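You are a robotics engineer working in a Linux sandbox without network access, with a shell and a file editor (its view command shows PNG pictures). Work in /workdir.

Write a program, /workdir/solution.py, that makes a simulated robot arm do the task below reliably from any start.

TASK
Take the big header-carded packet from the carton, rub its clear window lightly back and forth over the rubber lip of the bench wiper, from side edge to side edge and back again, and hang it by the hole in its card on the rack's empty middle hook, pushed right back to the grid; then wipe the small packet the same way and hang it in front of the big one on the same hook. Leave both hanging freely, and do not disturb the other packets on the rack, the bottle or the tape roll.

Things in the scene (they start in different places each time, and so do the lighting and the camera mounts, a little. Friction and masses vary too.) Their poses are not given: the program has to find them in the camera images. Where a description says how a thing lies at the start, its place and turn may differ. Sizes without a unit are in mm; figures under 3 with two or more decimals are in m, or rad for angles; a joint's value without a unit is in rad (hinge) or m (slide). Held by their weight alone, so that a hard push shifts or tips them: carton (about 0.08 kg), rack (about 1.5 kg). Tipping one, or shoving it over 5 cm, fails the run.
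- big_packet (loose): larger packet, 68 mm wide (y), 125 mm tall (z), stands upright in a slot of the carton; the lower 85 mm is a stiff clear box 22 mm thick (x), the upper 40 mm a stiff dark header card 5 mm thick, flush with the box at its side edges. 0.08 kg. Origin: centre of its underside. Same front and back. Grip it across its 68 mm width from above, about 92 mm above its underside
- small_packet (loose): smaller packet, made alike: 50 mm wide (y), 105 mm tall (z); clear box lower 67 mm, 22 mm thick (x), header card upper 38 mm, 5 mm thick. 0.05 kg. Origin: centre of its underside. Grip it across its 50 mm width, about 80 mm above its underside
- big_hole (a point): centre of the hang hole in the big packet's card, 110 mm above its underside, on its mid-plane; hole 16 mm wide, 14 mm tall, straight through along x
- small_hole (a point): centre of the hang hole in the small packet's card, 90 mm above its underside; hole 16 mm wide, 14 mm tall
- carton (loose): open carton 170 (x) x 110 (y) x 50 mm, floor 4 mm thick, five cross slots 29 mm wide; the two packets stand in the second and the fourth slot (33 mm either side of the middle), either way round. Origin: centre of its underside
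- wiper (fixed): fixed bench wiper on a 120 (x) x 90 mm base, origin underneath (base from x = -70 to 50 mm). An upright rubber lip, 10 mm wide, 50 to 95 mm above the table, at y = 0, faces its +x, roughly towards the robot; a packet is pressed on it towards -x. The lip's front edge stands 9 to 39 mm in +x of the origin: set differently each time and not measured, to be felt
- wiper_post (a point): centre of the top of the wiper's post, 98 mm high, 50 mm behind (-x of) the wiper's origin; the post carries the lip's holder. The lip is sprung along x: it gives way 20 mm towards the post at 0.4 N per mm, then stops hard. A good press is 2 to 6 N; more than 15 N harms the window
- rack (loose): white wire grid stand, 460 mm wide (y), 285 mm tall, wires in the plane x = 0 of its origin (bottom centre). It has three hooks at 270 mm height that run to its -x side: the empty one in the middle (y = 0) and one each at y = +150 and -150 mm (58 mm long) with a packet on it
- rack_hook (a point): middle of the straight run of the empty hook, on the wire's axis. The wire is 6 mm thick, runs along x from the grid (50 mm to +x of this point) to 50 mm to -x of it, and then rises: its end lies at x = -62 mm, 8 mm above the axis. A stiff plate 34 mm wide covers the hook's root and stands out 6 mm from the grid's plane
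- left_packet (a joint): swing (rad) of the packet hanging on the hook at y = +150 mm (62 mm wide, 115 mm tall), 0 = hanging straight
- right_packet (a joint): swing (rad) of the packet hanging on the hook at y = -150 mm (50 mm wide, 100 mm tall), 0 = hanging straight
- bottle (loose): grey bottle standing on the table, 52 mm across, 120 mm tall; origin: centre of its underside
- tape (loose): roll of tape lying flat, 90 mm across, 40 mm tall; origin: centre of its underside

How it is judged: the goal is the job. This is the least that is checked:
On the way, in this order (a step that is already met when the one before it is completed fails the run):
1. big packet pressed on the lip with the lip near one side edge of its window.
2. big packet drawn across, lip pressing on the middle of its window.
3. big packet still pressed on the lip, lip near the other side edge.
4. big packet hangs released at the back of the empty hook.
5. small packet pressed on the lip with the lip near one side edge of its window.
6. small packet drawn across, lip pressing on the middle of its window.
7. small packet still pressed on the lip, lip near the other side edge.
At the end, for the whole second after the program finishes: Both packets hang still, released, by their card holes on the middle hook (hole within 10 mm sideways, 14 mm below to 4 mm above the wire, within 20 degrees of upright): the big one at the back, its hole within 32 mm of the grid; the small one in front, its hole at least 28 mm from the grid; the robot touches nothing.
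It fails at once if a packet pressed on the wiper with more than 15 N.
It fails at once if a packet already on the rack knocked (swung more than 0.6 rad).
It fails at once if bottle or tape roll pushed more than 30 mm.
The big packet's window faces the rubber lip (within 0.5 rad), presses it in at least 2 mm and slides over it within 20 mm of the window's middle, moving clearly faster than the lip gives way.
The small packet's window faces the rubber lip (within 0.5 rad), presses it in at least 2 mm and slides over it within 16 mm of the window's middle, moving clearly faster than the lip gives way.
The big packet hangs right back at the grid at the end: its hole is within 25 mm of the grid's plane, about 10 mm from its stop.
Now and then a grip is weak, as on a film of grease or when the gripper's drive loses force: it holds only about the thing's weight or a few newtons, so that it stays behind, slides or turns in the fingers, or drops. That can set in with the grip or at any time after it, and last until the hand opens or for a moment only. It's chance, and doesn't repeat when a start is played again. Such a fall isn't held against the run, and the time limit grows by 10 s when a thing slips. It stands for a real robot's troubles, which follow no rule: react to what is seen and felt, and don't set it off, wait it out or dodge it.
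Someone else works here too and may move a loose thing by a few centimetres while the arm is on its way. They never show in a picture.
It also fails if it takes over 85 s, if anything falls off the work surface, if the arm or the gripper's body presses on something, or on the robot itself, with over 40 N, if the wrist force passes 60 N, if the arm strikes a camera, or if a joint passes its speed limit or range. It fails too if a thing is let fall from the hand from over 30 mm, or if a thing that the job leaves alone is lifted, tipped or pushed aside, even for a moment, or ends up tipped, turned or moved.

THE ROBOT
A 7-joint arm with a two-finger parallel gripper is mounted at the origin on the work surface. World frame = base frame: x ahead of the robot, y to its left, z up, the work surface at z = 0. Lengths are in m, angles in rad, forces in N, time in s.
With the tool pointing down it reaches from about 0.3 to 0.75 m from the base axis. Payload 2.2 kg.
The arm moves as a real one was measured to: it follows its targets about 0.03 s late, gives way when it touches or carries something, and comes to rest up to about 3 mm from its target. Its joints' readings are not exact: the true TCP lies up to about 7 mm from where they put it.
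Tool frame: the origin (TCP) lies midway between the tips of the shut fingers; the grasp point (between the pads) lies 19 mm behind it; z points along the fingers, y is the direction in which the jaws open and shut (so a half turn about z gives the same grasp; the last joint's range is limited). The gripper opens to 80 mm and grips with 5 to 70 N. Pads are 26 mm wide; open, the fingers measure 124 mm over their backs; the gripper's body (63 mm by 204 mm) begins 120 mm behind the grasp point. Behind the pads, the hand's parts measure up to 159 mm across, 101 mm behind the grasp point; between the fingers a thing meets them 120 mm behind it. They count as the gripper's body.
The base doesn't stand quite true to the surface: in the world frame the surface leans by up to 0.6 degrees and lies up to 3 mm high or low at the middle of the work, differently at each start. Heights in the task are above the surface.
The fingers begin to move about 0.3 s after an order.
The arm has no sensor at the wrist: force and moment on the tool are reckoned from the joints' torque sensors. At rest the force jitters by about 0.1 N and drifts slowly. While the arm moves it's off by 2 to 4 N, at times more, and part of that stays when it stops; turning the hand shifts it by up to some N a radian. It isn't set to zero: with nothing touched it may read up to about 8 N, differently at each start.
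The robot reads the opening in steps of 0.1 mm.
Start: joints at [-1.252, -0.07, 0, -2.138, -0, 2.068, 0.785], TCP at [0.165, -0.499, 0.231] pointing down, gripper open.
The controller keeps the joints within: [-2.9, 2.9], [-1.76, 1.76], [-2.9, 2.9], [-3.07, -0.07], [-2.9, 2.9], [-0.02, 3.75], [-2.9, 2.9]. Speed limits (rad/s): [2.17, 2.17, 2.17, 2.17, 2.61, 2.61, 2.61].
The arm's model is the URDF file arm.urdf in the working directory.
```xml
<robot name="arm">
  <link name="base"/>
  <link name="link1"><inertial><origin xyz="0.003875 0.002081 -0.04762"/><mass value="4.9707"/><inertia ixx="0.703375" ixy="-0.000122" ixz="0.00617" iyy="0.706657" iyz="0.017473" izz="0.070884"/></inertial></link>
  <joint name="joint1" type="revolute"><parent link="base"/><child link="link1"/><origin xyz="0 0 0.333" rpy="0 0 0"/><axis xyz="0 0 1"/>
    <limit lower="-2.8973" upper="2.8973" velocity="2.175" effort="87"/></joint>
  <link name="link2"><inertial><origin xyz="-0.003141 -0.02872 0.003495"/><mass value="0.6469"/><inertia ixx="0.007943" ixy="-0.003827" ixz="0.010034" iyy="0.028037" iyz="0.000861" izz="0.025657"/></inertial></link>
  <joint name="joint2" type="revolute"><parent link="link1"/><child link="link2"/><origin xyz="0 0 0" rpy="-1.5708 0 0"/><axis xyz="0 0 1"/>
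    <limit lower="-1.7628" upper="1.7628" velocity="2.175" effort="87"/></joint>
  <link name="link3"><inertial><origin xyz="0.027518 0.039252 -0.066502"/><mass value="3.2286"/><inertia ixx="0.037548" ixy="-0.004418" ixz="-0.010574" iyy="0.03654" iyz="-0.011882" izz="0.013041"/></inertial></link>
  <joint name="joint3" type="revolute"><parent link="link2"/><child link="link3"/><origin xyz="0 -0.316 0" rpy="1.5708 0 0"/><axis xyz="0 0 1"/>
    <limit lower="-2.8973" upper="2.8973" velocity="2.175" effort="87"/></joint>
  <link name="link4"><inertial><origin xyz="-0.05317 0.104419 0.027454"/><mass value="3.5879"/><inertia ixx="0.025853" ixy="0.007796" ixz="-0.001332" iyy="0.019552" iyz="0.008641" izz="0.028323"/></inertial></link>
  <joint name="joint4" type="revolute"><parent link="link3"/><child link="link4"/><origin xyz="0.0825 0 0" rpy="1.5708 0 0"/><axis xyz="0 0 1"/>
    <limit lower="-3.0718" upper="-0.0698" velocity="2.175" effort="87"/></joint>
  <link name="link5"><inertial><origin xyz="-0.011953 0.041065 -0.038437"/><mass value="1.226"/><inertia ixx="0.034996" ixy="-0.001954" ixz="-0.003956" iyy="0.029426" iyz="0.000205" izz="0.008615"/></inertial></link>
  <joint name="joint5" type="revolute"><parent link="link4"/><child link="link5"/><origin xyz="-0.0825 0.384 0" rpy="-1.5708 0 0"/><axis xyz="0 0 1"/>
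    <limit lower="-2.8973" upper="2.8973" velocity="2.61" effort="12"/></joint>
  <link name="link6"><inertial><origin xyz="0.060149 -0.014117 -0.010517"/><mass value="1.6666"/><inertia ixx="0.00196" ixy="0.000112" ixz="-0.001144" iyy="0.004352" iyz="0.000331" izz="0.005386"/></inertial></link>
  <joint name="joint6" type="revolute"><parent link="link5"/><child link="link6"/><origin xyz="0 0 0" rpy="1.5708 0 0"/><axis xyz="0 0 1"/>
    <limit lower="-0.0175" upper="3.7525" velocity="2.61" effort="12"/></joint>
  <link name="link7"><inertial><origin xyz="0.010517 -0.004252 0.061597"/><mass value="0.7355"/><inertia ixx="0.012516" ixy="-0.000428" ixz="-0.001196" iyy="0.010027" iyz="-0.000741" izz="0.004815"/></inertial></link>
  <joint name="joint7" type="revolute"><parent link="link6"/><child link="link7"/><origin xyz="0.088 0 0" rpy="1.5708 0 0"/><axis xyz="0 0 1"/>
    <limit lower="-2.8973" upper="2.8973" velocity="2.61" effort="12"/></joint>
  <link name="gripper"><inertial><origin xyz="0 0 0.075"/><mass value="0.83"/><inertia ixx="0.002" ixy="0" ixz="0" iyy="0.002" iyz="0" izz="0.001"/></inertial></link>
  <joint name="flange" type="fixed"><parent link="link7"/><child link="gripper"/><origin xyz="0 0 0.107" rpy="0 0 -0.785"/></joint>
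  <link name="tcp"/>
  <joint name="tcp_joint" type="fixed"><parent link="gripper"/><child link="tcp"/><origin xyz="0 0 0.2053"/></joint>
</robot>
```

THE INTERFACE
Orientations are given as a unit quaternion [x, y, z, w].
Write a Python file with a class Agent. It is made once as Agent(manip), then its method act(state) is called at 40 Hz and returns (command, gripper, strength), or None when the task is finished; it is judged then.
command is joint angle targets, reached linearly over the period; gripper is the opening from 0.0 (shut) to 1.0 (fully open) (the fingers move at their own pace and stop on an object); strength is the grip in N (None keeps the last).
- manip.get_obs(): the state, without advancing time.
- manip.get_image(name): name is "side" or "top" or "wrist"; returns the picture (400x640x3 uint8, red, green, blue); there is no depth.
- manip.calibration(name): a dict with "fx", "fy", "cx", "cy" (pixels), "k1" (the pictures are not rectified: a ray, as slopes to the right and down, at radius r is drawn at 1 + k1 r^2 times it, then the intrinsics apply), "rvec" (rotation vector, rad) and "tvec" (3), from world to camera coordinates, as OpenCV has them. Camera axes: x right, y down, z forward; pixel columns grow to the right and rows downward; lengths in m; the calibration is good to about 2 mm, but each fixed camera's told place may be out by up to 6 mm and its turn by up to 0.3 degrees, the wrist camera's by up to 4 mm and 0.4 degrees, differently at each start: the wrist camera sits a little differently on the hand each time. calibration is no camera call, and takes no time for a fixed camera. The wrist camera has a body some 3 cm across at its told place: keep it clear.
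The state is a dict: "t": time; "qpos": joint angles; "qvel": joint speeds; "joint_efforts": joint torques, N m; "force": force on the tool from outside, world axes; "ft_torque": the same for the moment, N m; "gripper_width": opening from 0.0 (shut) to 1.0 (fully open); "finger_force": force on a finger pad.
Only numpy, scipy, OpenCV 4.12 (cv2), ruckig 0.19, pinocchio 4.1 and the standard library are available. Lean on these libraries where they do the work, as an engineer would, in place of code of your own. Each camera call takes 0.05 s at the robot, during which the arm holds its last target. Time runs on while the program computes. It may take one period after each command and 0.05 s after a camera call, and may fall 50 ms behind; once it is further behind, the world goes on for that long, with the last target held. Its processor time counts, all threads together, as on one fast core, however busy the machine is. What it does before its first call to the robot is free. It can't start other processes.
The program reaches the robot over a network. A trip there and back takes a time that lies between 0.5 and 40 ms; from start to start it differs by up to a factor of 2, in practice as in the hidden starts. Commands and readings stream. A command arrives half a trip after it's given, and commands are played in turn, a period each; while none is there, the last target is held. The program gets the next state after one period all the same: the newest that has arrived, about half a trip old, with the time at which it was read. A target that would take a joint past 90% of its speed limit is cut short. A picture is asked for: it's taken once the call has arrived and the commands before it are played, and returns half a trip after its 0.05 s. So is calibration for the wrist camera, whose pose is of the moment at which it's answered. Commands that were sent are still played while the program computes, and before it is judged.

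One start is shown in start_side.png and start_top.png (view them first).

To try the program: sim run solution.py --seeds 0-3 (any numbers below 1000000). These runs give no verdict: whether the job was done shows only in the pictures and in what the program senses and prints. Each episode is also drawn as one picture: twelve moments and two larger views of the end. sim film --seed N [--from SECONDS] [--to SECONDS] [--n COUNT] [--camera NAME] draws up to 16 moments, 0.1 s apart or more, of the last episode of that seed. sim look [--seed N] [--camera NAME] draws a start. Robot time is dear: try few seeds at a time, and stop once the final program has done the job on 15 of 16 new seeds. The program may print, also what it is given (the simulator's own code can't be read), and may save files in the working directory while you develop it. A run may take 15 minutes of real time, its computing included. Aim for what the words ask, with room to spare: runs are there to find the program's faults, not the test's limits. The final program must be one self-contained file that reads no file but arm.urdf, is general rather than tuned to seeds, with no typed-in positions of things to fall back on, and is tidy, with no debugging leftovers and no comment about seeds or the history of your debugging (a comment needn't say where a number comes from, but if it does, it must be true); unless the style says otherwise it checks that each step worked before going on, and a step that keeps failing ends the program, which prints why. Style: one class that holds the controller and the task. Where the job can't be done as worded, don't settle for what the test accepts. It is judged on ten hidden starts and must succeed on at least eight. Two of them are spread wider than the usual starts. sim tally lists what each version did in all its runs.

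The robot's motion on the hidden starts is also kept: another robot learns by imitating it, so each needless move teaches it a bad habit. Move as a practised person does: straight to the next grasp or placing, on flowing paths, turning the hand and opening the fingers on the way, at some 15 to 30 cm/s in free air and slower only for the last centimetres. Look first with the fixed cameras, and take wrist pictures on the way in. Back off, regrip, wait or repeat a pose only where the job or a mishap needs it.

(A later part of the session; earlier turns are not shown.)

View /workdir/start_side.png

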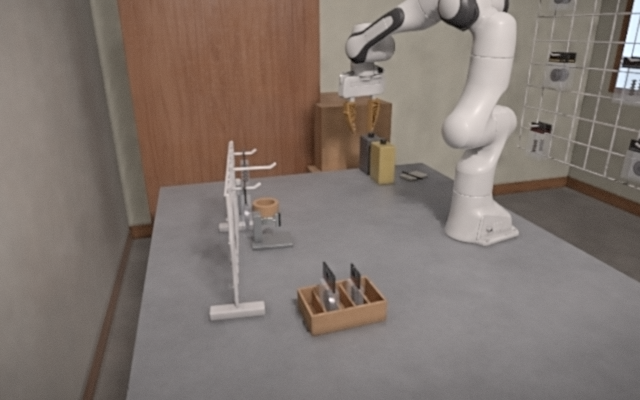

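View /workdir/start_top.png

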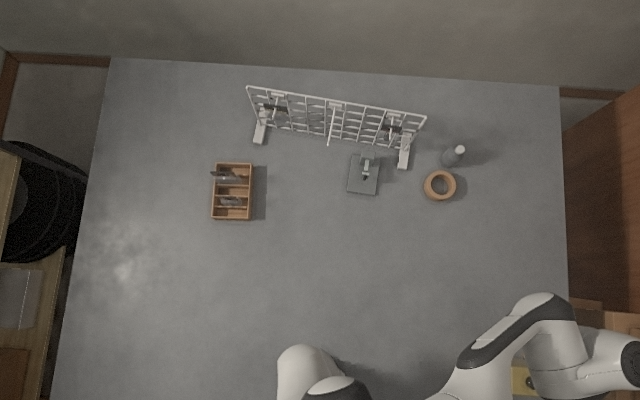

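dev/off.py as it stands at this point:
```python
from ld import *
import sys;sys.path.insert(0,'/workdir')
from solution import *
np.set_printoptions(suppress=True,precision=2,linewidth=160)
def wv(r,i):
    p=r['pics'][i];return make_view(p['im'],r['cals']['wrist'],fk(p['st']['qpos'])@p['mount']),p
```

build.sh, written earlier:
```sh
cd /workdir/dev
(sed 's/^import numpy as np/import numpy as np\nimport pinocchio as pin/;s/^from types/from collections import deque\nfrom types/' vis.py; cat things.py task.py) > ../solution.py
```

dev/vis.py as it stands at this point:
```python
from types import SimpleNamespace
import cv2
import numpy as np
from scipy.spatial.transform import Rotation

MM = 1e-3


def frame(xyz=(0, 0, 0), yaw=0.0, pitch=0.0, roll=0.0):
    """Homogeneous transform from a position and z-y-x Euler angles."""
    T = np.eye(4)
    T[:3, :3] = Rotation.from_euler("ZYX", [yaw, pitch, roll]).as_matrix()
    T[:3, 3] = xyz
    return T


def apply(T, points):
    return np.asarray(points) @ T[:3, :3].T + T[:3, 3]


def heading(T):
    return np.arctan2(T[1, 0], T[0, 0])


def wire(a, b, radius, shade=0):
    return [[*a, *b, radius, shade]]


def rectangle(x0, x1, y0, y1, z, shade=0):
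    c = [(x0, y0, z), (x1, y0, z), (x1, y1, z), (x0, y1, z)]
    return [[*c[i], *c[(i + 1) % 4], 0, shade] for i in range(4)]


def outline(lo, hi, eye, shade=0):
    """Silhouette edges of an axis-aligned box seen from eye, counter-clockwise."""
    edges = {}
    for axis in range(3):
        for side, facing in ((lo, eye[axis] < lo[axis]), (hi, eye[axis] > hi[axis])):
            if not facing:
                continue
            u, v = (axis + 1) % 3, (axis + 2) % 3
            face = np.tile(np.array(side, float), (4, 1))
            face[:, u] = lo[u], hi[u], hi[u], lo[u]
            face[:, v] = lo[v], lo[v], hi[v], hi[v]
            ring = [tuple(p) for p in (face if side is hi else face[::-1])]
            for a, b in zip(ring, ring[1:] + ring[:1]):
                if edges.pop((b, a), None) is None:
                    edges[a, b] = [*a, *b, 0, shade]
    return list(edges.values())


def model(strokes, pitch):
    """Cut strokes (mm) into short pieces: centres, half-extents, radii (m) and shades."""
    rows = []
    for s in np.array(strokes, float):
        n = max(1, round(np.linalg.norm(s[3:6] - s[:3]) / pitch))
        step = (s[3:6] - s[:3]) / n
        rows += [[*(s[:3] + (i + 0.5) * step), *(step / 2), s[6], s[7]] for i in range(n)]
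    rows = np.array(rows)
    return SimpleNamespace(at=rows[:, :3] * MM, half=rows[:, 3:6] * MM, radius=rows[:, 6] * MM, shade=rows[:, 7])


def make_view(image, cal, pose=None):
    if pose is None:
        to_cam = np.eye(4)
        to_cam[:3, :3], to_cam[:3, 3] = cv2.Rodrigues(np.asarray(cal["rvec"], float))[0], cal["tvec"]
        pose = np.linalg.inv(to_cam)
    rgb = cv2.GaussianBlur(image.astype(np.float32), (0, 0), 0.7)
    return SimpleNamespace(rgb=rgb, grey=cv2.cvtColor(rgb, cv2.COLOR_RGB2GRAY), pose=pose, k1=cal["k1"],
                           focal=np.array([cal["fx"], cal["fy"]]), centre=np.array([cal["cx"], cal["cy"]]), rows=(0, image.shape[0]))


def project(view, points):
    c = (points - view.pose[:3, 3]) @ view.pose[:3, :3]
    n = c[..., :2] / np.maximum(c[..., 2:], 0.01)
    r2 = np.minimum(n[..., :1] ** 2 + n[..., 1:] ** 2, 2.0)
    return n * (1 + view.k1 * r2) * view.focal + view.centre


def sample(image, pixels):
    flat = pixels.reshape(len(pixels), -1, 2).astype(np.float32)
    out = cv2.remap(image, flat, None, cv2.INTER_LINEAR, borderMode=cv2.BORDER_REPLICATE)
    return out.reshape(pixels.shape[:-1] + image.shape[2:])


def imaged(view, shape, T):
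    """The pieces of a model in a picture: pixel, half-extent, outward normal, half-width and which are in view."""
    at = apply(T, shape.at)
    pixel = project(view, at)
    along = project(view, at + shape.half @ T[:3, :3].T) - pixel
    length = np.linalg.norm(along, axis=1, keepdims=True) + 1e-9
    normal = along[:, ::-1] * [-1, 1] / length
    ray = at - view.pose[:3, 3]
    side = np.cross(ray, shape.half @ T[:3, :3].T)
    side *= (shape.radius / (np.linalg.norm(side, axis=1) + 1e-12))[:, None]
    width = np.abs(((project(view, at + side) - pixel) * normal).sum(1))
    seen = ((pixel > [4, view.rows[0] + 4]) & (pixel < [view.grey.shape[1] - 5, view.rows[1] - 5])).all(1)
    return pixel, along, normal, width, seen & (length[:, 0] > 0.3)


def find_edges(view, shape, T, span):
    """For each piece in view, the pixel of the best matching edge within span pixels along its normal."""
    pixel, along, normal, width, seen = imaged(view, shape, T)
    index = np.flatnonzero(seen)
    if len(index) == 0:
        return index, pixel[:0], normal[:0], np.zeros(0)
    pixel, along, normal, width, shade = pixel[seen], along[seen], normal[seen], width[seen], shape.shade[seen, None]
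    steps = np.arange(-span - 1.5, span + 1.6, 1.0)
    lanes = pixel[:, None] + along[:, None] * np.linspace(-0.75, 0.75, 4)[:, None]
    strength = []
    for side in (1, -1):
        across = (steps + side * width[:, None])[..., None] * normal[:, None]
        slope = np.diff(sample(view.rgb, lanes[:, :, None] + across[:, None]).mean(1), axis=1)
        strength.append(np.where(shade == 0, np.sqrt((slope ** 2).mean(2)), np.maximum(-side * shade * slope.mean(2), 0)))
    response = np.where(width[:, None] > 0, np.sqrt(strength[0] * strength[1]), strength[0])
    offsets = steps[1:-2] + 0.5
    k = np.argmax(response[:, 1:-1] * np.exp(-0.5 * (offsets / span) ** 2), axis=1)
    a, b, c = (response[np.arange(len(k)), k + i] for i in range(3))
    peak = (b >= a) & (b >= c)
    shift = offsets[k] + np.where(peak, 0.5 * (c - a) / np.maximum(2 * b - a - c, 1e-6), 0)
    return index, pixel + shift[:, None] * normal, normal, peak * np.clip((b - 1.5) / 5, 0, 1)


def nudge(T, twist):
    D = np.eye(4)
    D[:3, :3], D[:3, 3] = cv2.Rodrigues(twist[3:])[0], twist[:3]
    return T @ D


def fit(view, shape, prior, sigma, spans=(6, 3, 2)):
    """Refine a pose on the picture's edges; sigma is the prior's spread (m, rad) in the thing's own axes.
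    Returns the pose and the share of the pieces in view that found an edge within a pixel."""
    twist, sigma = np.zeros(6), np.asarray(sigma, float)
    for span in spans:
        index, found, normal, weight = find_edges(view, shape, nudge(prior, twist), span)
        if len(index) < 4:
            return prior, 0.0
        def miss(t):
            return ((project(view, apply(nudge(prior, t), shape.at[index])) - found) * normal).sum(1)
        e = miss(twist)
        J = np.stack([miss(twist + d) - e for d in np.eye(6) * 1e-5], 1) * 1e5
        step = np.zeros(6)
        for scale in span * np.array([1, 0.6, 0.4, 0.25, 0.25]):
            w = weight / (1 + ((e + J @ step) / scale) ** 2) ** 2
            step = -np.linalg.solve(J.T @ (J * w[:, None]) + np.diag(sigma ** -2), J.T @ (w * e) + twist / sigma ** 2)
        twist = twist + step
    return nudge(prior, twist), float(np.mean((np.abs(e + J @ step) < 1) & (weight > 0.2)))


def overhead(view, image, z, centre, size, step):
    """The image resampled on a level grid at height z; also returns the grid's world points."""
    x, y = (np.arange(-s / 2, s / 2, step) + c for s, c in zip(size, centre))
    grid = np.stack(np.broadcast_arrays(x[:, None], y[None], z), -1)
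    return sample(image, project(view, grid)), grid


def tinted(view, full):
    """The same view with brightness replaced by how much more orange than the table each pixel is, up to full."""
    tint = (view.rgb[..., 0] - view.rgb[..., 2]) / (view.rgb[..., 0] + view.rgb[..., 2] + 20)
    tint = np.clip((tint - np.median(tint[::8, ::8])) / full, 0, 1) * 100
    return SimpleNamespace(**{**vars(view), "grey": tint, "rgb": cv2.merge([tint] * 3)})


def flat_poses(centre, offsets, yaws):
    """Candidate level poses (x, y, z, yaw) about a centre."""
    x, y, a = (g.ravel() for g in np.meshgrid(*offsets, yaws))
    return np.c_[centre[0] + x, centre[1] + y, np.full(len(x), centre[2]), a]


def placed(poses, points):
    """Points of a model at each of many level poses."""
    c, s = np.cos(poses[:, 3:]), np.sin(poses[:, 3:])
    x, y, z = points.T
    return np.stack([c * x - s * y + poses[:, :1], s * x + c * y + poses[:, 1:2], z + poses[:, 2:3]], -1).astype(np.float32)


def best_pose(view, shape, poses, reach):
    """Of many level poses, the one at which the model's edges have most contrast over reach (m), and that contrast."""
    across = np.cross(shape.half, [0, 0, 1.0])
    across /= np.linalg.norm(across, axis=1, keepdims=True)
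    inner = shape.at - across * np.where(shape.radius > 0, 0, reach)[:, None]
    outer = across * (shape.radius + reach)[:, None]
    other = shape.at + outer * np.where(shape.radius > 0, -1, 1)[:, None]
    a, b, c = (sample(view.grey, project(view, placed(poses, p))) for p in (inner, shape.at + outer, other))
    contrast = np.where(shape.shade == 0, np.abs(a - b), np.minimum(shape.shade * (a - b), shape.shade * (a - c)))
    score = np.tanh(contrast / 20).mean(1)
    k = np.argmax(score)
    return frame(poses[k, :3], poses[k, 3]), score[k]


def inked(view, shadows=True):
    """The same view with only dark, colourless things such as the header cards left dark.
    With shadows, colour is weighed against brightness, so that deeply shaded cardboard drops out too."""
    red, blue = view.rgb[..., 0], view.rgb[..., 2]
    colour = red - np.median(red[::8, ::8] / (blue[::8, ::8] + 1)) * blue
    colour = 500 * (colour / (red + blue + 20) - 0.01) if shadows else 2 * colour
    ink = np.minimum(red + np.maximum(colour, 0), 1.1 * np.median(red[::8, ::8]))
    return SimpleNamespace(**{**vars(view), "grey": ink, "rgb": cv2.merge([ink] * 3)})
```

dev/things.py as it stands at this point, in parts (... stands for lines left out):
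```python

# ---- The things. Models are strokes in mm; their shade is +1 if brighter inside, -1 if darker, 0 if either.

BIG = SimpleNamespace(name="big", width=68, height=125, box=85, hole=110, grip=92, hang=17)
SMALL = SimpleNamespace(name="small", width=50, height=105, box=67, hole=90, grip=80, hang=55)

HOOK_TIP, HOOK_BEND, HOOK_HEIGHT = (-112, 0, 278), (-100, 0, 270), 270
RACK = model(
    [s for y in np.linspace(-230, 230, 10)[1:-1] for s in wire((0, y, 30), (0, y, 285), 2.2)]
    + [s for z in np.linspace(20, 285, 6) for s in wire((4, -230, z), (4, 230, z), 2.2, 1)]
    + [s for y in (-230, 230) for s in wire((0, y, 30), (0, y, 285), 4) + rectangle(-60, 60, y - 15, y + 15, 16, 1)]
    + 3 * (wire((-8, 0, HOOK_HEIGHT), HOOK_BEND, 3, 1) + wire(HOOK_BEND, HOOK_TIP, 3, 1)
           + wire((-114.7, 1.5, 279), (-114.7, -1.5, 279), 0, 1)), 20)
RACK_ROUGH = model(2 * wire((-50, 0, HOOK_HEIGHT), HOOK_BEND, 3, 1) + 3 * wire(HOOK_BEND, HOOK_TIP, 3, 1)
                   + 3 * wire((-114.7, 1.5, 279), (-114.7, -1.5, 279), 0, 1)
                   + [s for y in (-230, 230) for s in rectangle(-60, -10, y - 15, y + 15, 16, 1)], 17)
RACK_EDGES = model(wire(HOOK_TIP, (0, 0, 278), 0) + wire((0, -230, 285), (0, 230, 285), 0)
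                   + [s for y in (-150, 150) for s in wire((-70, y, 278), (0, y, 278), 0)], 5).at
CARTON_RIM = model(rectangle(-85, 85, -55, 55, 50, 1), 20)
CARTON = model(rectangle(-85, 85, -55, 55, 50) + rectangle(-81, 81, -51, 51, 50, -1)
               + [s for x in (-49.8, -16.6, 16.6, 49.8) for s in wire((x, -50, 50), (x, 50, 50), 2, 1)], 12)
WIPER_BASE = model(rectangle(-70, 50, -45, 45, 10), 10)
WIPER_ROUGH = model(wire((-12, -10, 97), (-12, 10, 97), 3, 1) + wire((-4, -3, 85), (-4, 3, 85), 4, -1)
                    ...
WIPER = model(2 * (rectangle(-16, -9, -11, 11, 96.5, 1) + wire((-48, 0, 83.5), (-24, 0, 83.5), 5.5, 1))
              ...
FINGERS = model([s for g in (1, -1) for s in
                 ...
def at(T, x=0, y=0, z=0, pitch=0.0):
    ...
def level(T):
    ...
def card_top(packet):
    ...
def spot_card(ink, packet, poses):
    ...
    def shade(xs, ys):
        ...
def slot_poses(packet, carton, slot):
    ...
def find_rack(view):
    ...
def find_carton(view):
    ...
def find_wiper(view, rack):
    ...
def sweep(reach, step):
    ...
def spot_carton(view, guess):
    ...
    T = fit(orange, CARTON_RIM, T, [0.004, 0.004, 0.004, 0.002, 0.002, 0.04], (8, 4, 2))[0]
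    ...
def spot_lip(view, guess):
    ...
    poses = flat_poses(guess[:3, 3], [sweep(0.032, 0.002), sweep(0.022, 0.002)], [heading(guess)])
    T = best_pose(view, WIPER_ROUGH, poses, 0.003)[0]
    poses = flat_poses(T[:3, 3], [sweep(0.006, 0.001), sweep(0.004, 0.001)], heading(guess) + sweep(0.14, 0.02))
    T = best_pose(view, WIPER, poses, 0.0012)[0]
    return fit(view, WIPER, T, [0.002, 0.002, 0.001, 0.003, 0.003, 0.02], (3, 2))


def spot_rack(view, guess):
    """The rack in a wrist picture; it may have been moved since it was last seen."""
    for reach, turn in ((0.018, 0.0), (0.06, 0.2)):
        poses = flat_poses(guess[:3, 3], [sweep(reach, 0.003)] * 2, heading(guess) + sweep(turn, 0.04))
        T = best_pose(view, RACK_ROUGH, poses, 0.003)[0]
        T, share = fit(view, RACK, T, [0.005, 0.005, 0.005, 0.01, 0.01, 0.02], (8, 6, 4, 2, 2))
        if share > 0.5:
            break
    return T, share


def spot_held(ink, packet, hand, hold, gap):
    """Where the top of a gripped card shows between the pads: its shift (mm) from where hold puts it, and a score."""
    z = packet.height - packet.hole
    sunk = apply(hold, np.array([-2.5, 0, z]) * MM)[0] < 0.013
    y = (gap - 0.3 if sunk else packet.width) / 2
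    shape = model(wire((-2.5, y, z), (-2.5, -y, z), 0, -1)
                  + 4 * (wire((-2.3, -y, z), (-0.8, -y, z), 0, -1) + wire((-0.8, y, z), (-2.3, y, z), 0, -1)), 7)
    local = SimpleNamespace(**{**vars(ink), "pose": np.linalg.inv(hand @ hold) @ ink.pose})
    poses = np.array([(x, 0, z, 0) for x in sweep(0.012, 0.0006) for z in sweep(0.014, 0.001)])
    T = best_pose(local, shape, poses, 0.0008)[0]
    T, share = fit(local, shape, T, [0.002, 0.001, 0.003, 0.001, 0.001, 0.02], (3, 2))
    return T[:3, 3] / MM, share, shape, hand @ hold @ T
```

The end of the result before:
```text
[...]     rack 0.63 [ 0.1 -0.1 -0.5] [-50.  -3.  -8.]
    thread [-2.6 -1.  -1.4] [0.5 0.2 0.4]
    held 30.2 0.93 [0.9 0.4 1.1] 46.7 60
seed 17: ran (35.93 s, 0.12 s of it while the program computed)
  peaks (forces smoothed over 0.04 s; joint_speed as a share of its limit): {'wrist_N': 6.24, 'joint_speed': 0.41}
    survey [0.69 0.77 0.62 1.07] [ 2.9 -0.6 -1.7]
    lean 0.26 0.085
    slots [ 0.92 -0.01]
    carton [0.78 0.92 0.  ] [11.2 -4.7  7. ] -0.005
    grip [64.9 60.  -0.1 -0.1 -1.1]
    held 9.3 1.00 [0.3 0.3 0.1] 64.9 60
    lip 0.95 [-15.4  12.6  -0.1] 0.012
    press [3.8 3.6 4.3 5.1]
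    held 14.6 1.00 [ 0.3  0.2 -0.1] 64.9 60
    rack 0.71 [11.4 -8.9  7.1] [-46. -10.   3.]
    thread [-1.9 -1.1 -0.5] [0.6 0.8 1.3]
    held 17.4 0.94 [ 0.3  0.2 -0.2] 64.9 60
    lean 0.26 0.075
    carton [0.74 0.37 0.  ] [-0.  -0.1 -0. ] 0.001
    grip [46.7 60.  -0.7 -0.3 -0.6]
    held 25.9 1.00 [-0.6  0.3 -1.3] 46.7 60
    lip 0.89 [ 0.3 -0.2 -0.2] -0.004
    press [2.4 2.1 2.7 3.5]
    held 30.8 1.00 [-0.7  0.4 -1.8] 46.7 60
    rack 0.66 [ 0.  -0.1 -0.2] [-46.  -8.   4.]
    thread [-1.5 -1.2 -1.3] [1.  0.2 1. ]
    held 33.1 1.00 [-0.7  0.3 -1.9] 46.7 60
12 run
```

```bash
cd /workdir/dev; cat > t6.py <<'E'
from off import *
ims=[]
for n,i in ((6,4),(8,9),(9,9),(10,4),(11,9),(7,4)):
    r=run(n);v,p=wv(r,i);ims.append(draw(v,[(RACK_ROUGH,r['pics'][i+1]['rack'])],1))
for n,i in ((7,3),(7,4),(12,9)): ims.append(zoom(run(n)['pics'][i]['im'][200:325,180:380],3.2))
save('z2',tile(ims,3))
G=[]
for n in (6,7,11,12):
    L=run(n)['log'];t=np.array([l[0]['t'] for l in L]);tt=np.arange(0,33,.025)
    G.append((str(n),np.c_[np.interp(tt,t,[l[0]['gripper_width']*80 for l in L]),np.interp(tt,t,[l[0]['finger_force'] for l in L])]))
plot('z',tt,G)
E
python3 t6.py
```

View /workdir/pics/z.png

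View /workdir/pics/z2.png

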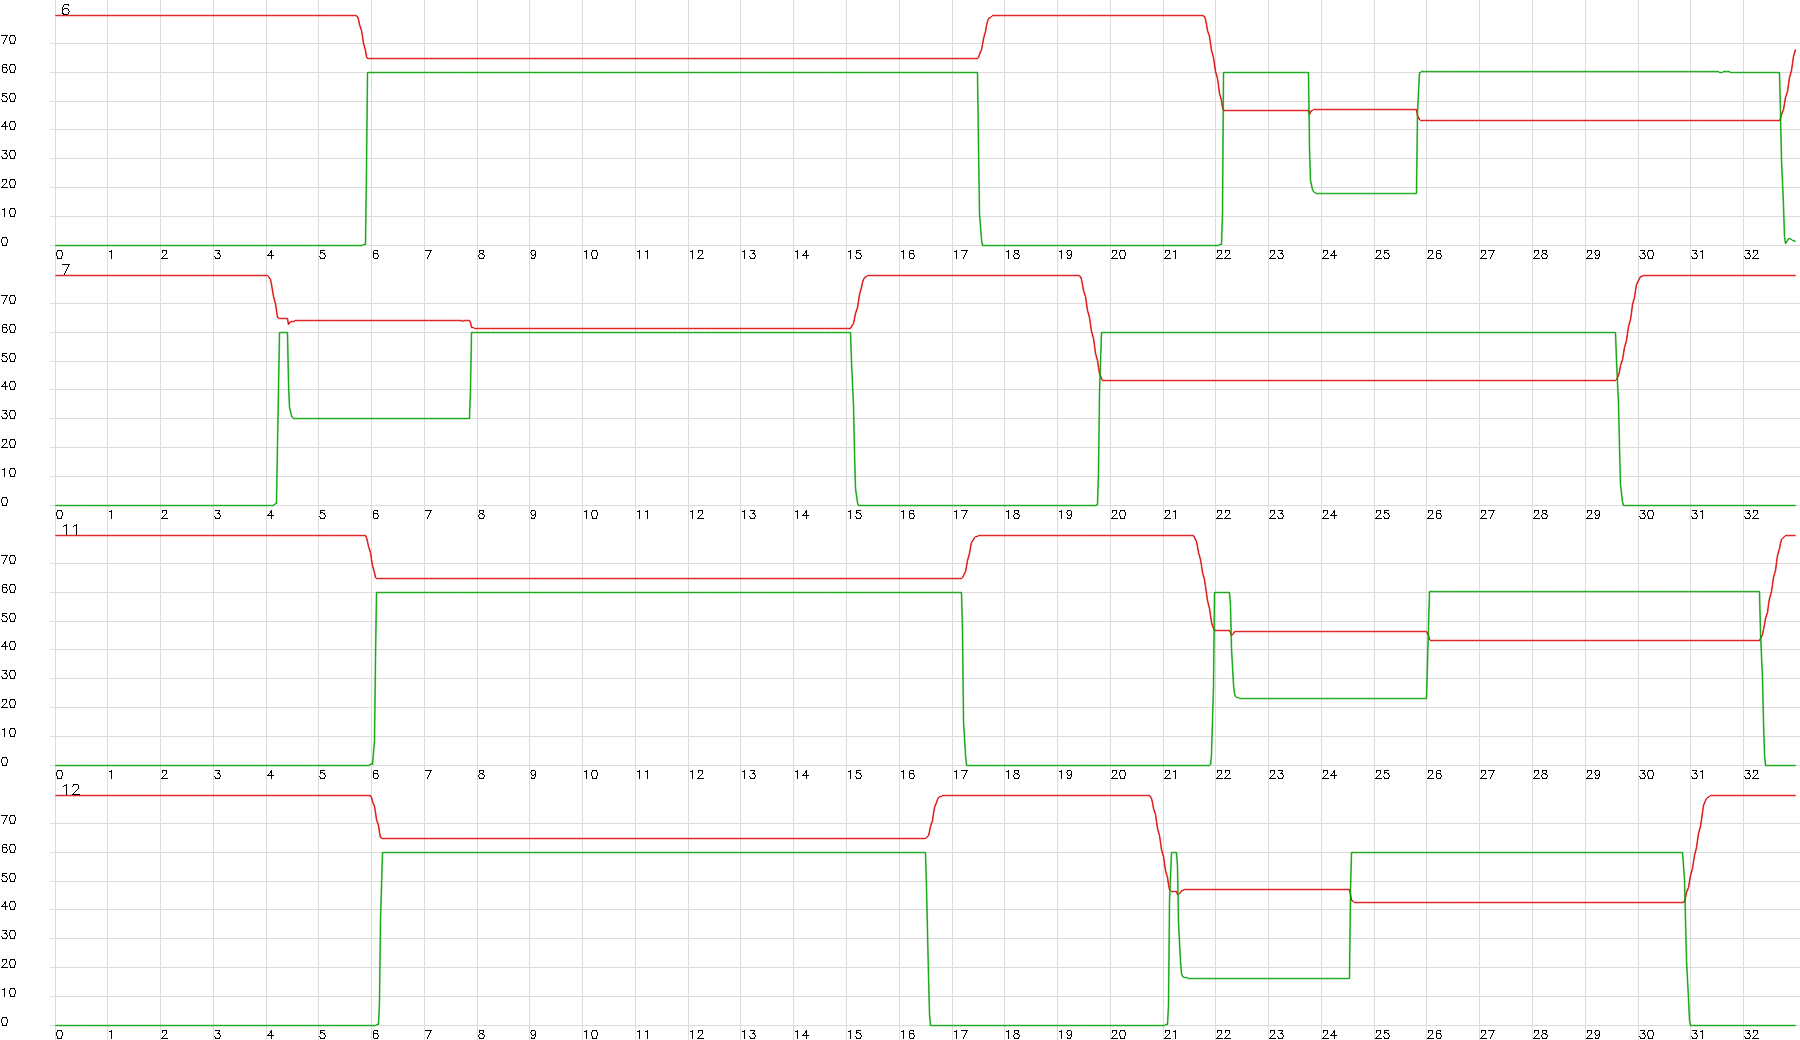

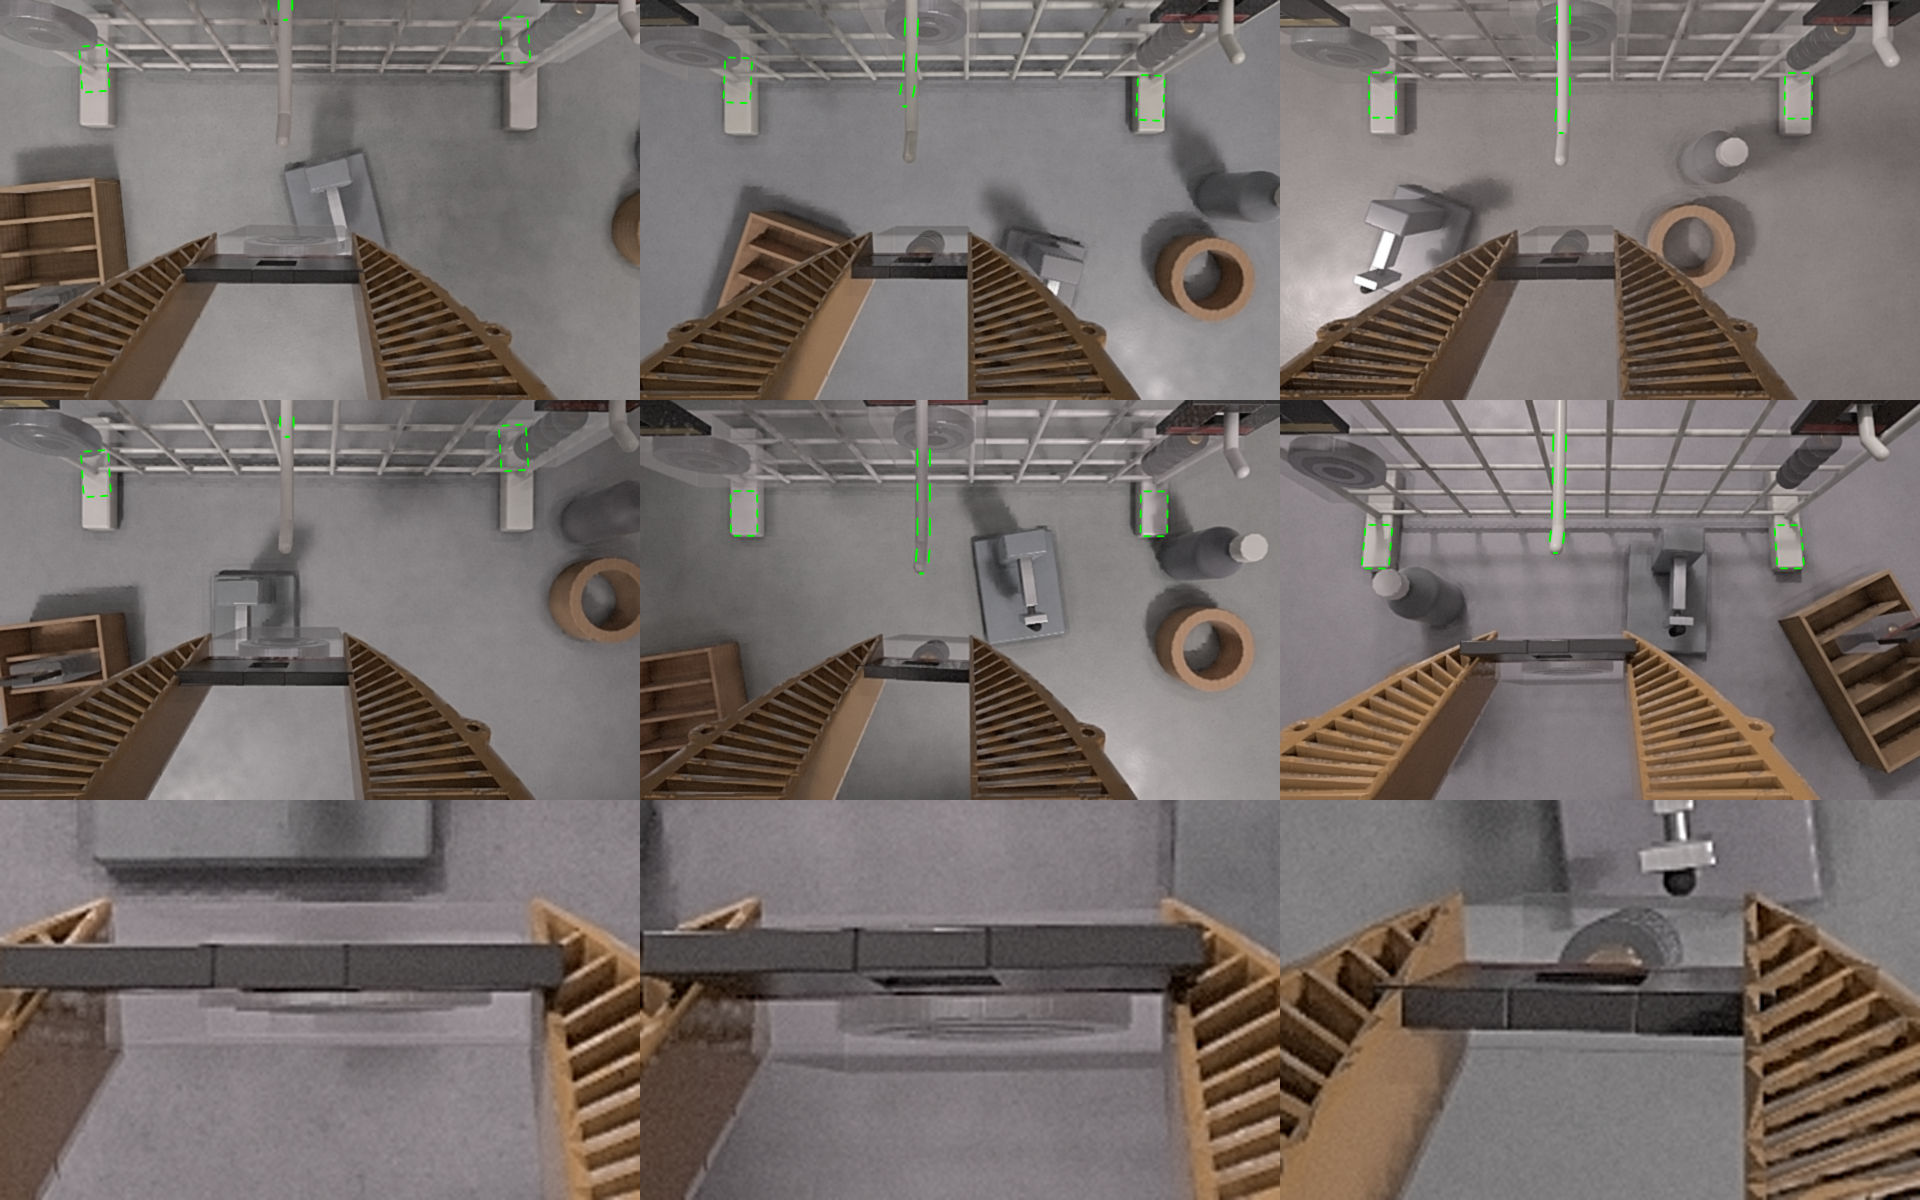

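```bash
cd /workdir/dev; python3 - <<'E'
s=open('vis.py').read()
s=s.replace('''    across = np.cross(shape.half, [0, 0, 1.0])
''','''    middle = poses.mean(0)
    across = np.cross(shape.half, apply(np.linalg.inv(frame(middle[:3], middle[3])), view.pose[:3, 3]) - shape.at)
''')
open('vis.py','w').write(s)
s=open('things.py').read()
a=s.index('RACK = model');b=s.index('RACK_EDGES')
s=s[:a]+'''HOOK = (wire((-8, 0, HOOK_HEIGHT), HOOK_BEND, 3) + wire(HOOK_BEND, HOOK_TIP, 3)
        + wire((-114.7, 1.5, 279), (-114.7, -1.5, 279), 0))
RACK = model(
    [s for y in np.linspace(-230, 230, 10)[1:-1] for s in wire((0, y, 30), (0, y, 285), 2.2)]
    + [s for z in np.linspace(20, 285, 6) for s in wire((4, -230, z), (4, 230, z), 2.2, 1)]
    + [s for y in (-230, 230) for s in wire((0, y, 30), (0, y, 285), 4) + rectangle(-60, 60, y - 15, y + 15, 16, 1)]
    + 3 * HOOK, 20)
RACK_FEET = model([s for y in (-230, 230) for s in rectangle(-60, -10, y - 15, y + 15, 16, 1)[::2]
                   + 3 * wire((-60, y + 12, 16), (-60, y - 12, 16), 0, 1)], 14)
'''+s[b:]
a=s.index('def spot_rack');b=s.index('def spot_held')
s=s[:a]+'''def spot_rack(view, guess):
    """The rack in a wrist picture; it may have been moved since it was last seen."""
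    fits = []
    for reach, turn in ((0.018, 0.02), (0.066, 0.16)):
        poses = flat_poses(guess[:3, 3], [sweep(reach, 0.003)] * 2, heading(guess) + sweep(turn, 0.02))
        T = best_pose(view, RACK_FEET, poses, 0.004)[0]
        T = fit(view, RACK_FEET, T, [0.004, 0.004, 0.005, 0.001, 0.001, 0.02], (6, 3))[0]
        fits.append(fit(view, RACK, T, [0.004, 0.004, 0.004, 0.012, 0.012, 0.02], (6, 6, 4, 2, 2)))
        if fits[-1][1] > 0.5:
            break
    return max(fits, key=lambda f: f[1])


'''+s[b:]
open('things.py','w').write(s)
E
sh build.sh; cat > t7.py <<'E'
from off import *
import time
ims=[]
for n in range(2,18):
  r=run(n);G=r['pics'][2]['rack'].copy();G[2,3]=r['pics'][3]['carton'][2,3]+.004
  for i in (4,9):
    if n in(6,10) and i==9: continue
    v,p=wv(r,i);v.rows=(0,230);t=time.time();T,g=spot_rack(v,G);print(n,'%.2f'%g,(T-G)[:3,3]*1e3,apply(T,[-.112,0,.278])*1e3,((euler(T)-euler(G))*1e3).round(),round(time.time()-t,3))
    if n in (6,8,9,10,11): ims.append(draw(v,[(RACK,T)],3)[:560,550:1150])
save('z',tile(ims,3))
ims=[]
for n,i in ((14,3),(14,8),(15,3),(15,8),(11,3),(11,8)):
    r=run(n);v,p=wv(r,i);T=r['pics'][i+1]['lip'];ims.append(draw(v,[(WIPER,T)],3,(project(v,apply(T,[-.02,0,.06])),100)))
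for n,i in ((9,2),(9,7),(12,2)):
    r=run(n);v,p=wv(r,i);T=r['pics'][i+1]['carton'];ims+=[draw(u,[],3,(project(v,apply(T,[0,0,.1])),100)) for u in (v,inked(v))]
save('z2',tile(ims,3))
E
python3 t7.py
```

View /workdir/pics/z.png

View /workdir/pics/z2.png

```text
2 0.59 [-0.71  0.71 -4.72] [ 522.29 -118.33  276.3 ] [-5. -3. -5.] 0.013
2 0.50 [-0.79  0.61 -4.45] [ 522.41 -118.09  276.62] [-6. -2. -6.] 0.012
3 0.78 [-9.84 21.88  1.22] [541.65  35.73 282.42] [  1. -17.   4.] 0.014
3 0.65 [-9.8  22.12  1.05] [542.05  36.4  282.4 ] [  0. -16.   3.] 0.015
4 0.72 [ 5.99 -4.92 -2.41] [609.96 -36.36 285.57] [ 2.  2. -4.] 0.013
4 0.64 [ 6.28 -5.57 -2.73] [609.22 -36.8  284.83] [ 1. -1. -4.] 0.014
5 0.74 [ 6.35 -1.07  1.46] [536.18   2.21 280.74] [ 0. -7.  8.] 0.013
5 0.69 [ 6.41 -1.3   1.19] [536.3    2.14 280.5 ] [-0. -7.  8.] 0.013
6 0.77 [ 3.95 -1.06 -3.09] [539.15  75.33 285.48] [-2. -1.  2.] 0.013
7 0.81 [ 0.99 -0.63  3.88] [563.25 112.   287.03] [  2. -10.   6.] 0.013
7 0.75 [ 1.33 -1.72  4.02] [563.48 111.45 287.11] [  1. -11.   5.] 0.013
8 0.74 [ 3.71  0.63 -1.89] [573.86   2.25 282.9 ] [-5. -3. -7.] 0.013
8 0.69 [ 3.67  0.63 -1.89] [573.83   1.97 282.89] [-4. -3. -6.] 0.012
9 0.72 [-3.22 -8.86 -2.52] [ 557.14 -149.84  281.17] [-2. -3. -8.] 0.015
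9 0.63 [-3.29 -9.11 -2.52] [ 557.23 -150.1   281.24] [-2. -3. -8.] 0.014
10 0.70 [ 3.38 -3.17 -4.07] [521.56 -42.68 282.37] [ 3. -1.  4.] 0.013
11 0.76 [11.91 -3.13  1.05] [494.68  57.28 280.14] [ -6. -10.  -7.] 0.015
11 0.65 [11.89 -3.52  0.99] [494.81  56.96 280.14] [ -6. -10.  -7.] 0.016
12 0.81 [ 5.4  -3.69  1.84] [502.4  140.78 284.36] [  1. -14.   1.] 0.013
12 0.72 [ 5.51 -3.77  1.95] [502.93 140.61 284.65] [  0. -12.   2.] 0.013
Traceback (most recent call last):
  File "/workdir/dev/t7.py", line 8, in <module>
    v,p=wv(r,i);v.rows=(0,230);t=time.time();T,g=spot_rack(v,G);print(n,'%.2f'%g,(T-G)[:3,3]*1e3,apply(T,[-.112,0,.278])*1e3,((euler(T)-euler(G))*1e3).round(),round(time.time()-t,3))
                                                 ~~~~~~~~~^^^^^
  File "/workdir/solution.py", line 349, in spot_rack
    T = best_pose(view, RACK_FEET, poses, 0.004)[0]
        ~~~~~~~~~^^^^^^^^^^^^^^^^^^^^^^^^^^^^^^^
  File "/workdir/solution.py", line 187, in best_pose
    a, b, c = (sample(view.grey, project(view, placed(poses, p))) for p in (inner, shape.at + outer, other))
    ^^^^^^^
  File "/workdir/solution.py", line 187, in <genexpr>
    a, b, c = (sample(view.grey, project(view, placed(poses, p))) for p in (inner, shape.at + outer, other))
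               ~~~~~~^^^^^^^^^^^^^^^^^^^^^^^^^^^^^^^^^^^^^^^^^^^^
  File "/workdir/solution.py", line 84, in sample
    out = cv2.remap(image, flat, None, cv2.INTER_LINEAR, borderMode=cv2.BORDER_REPLICATE)
cv2.error: OpenCV(4.12.0) /io/opencv/modules/imgproc/src/imgwarp.cpp:1713: error: (-215:Assertion failed) dst.cols < SHRT_MAX && dst.rows < SHRT_MAX && src.cols < SHRT_MAX && src.rows < SHRT_MAX in function 'remap'
```

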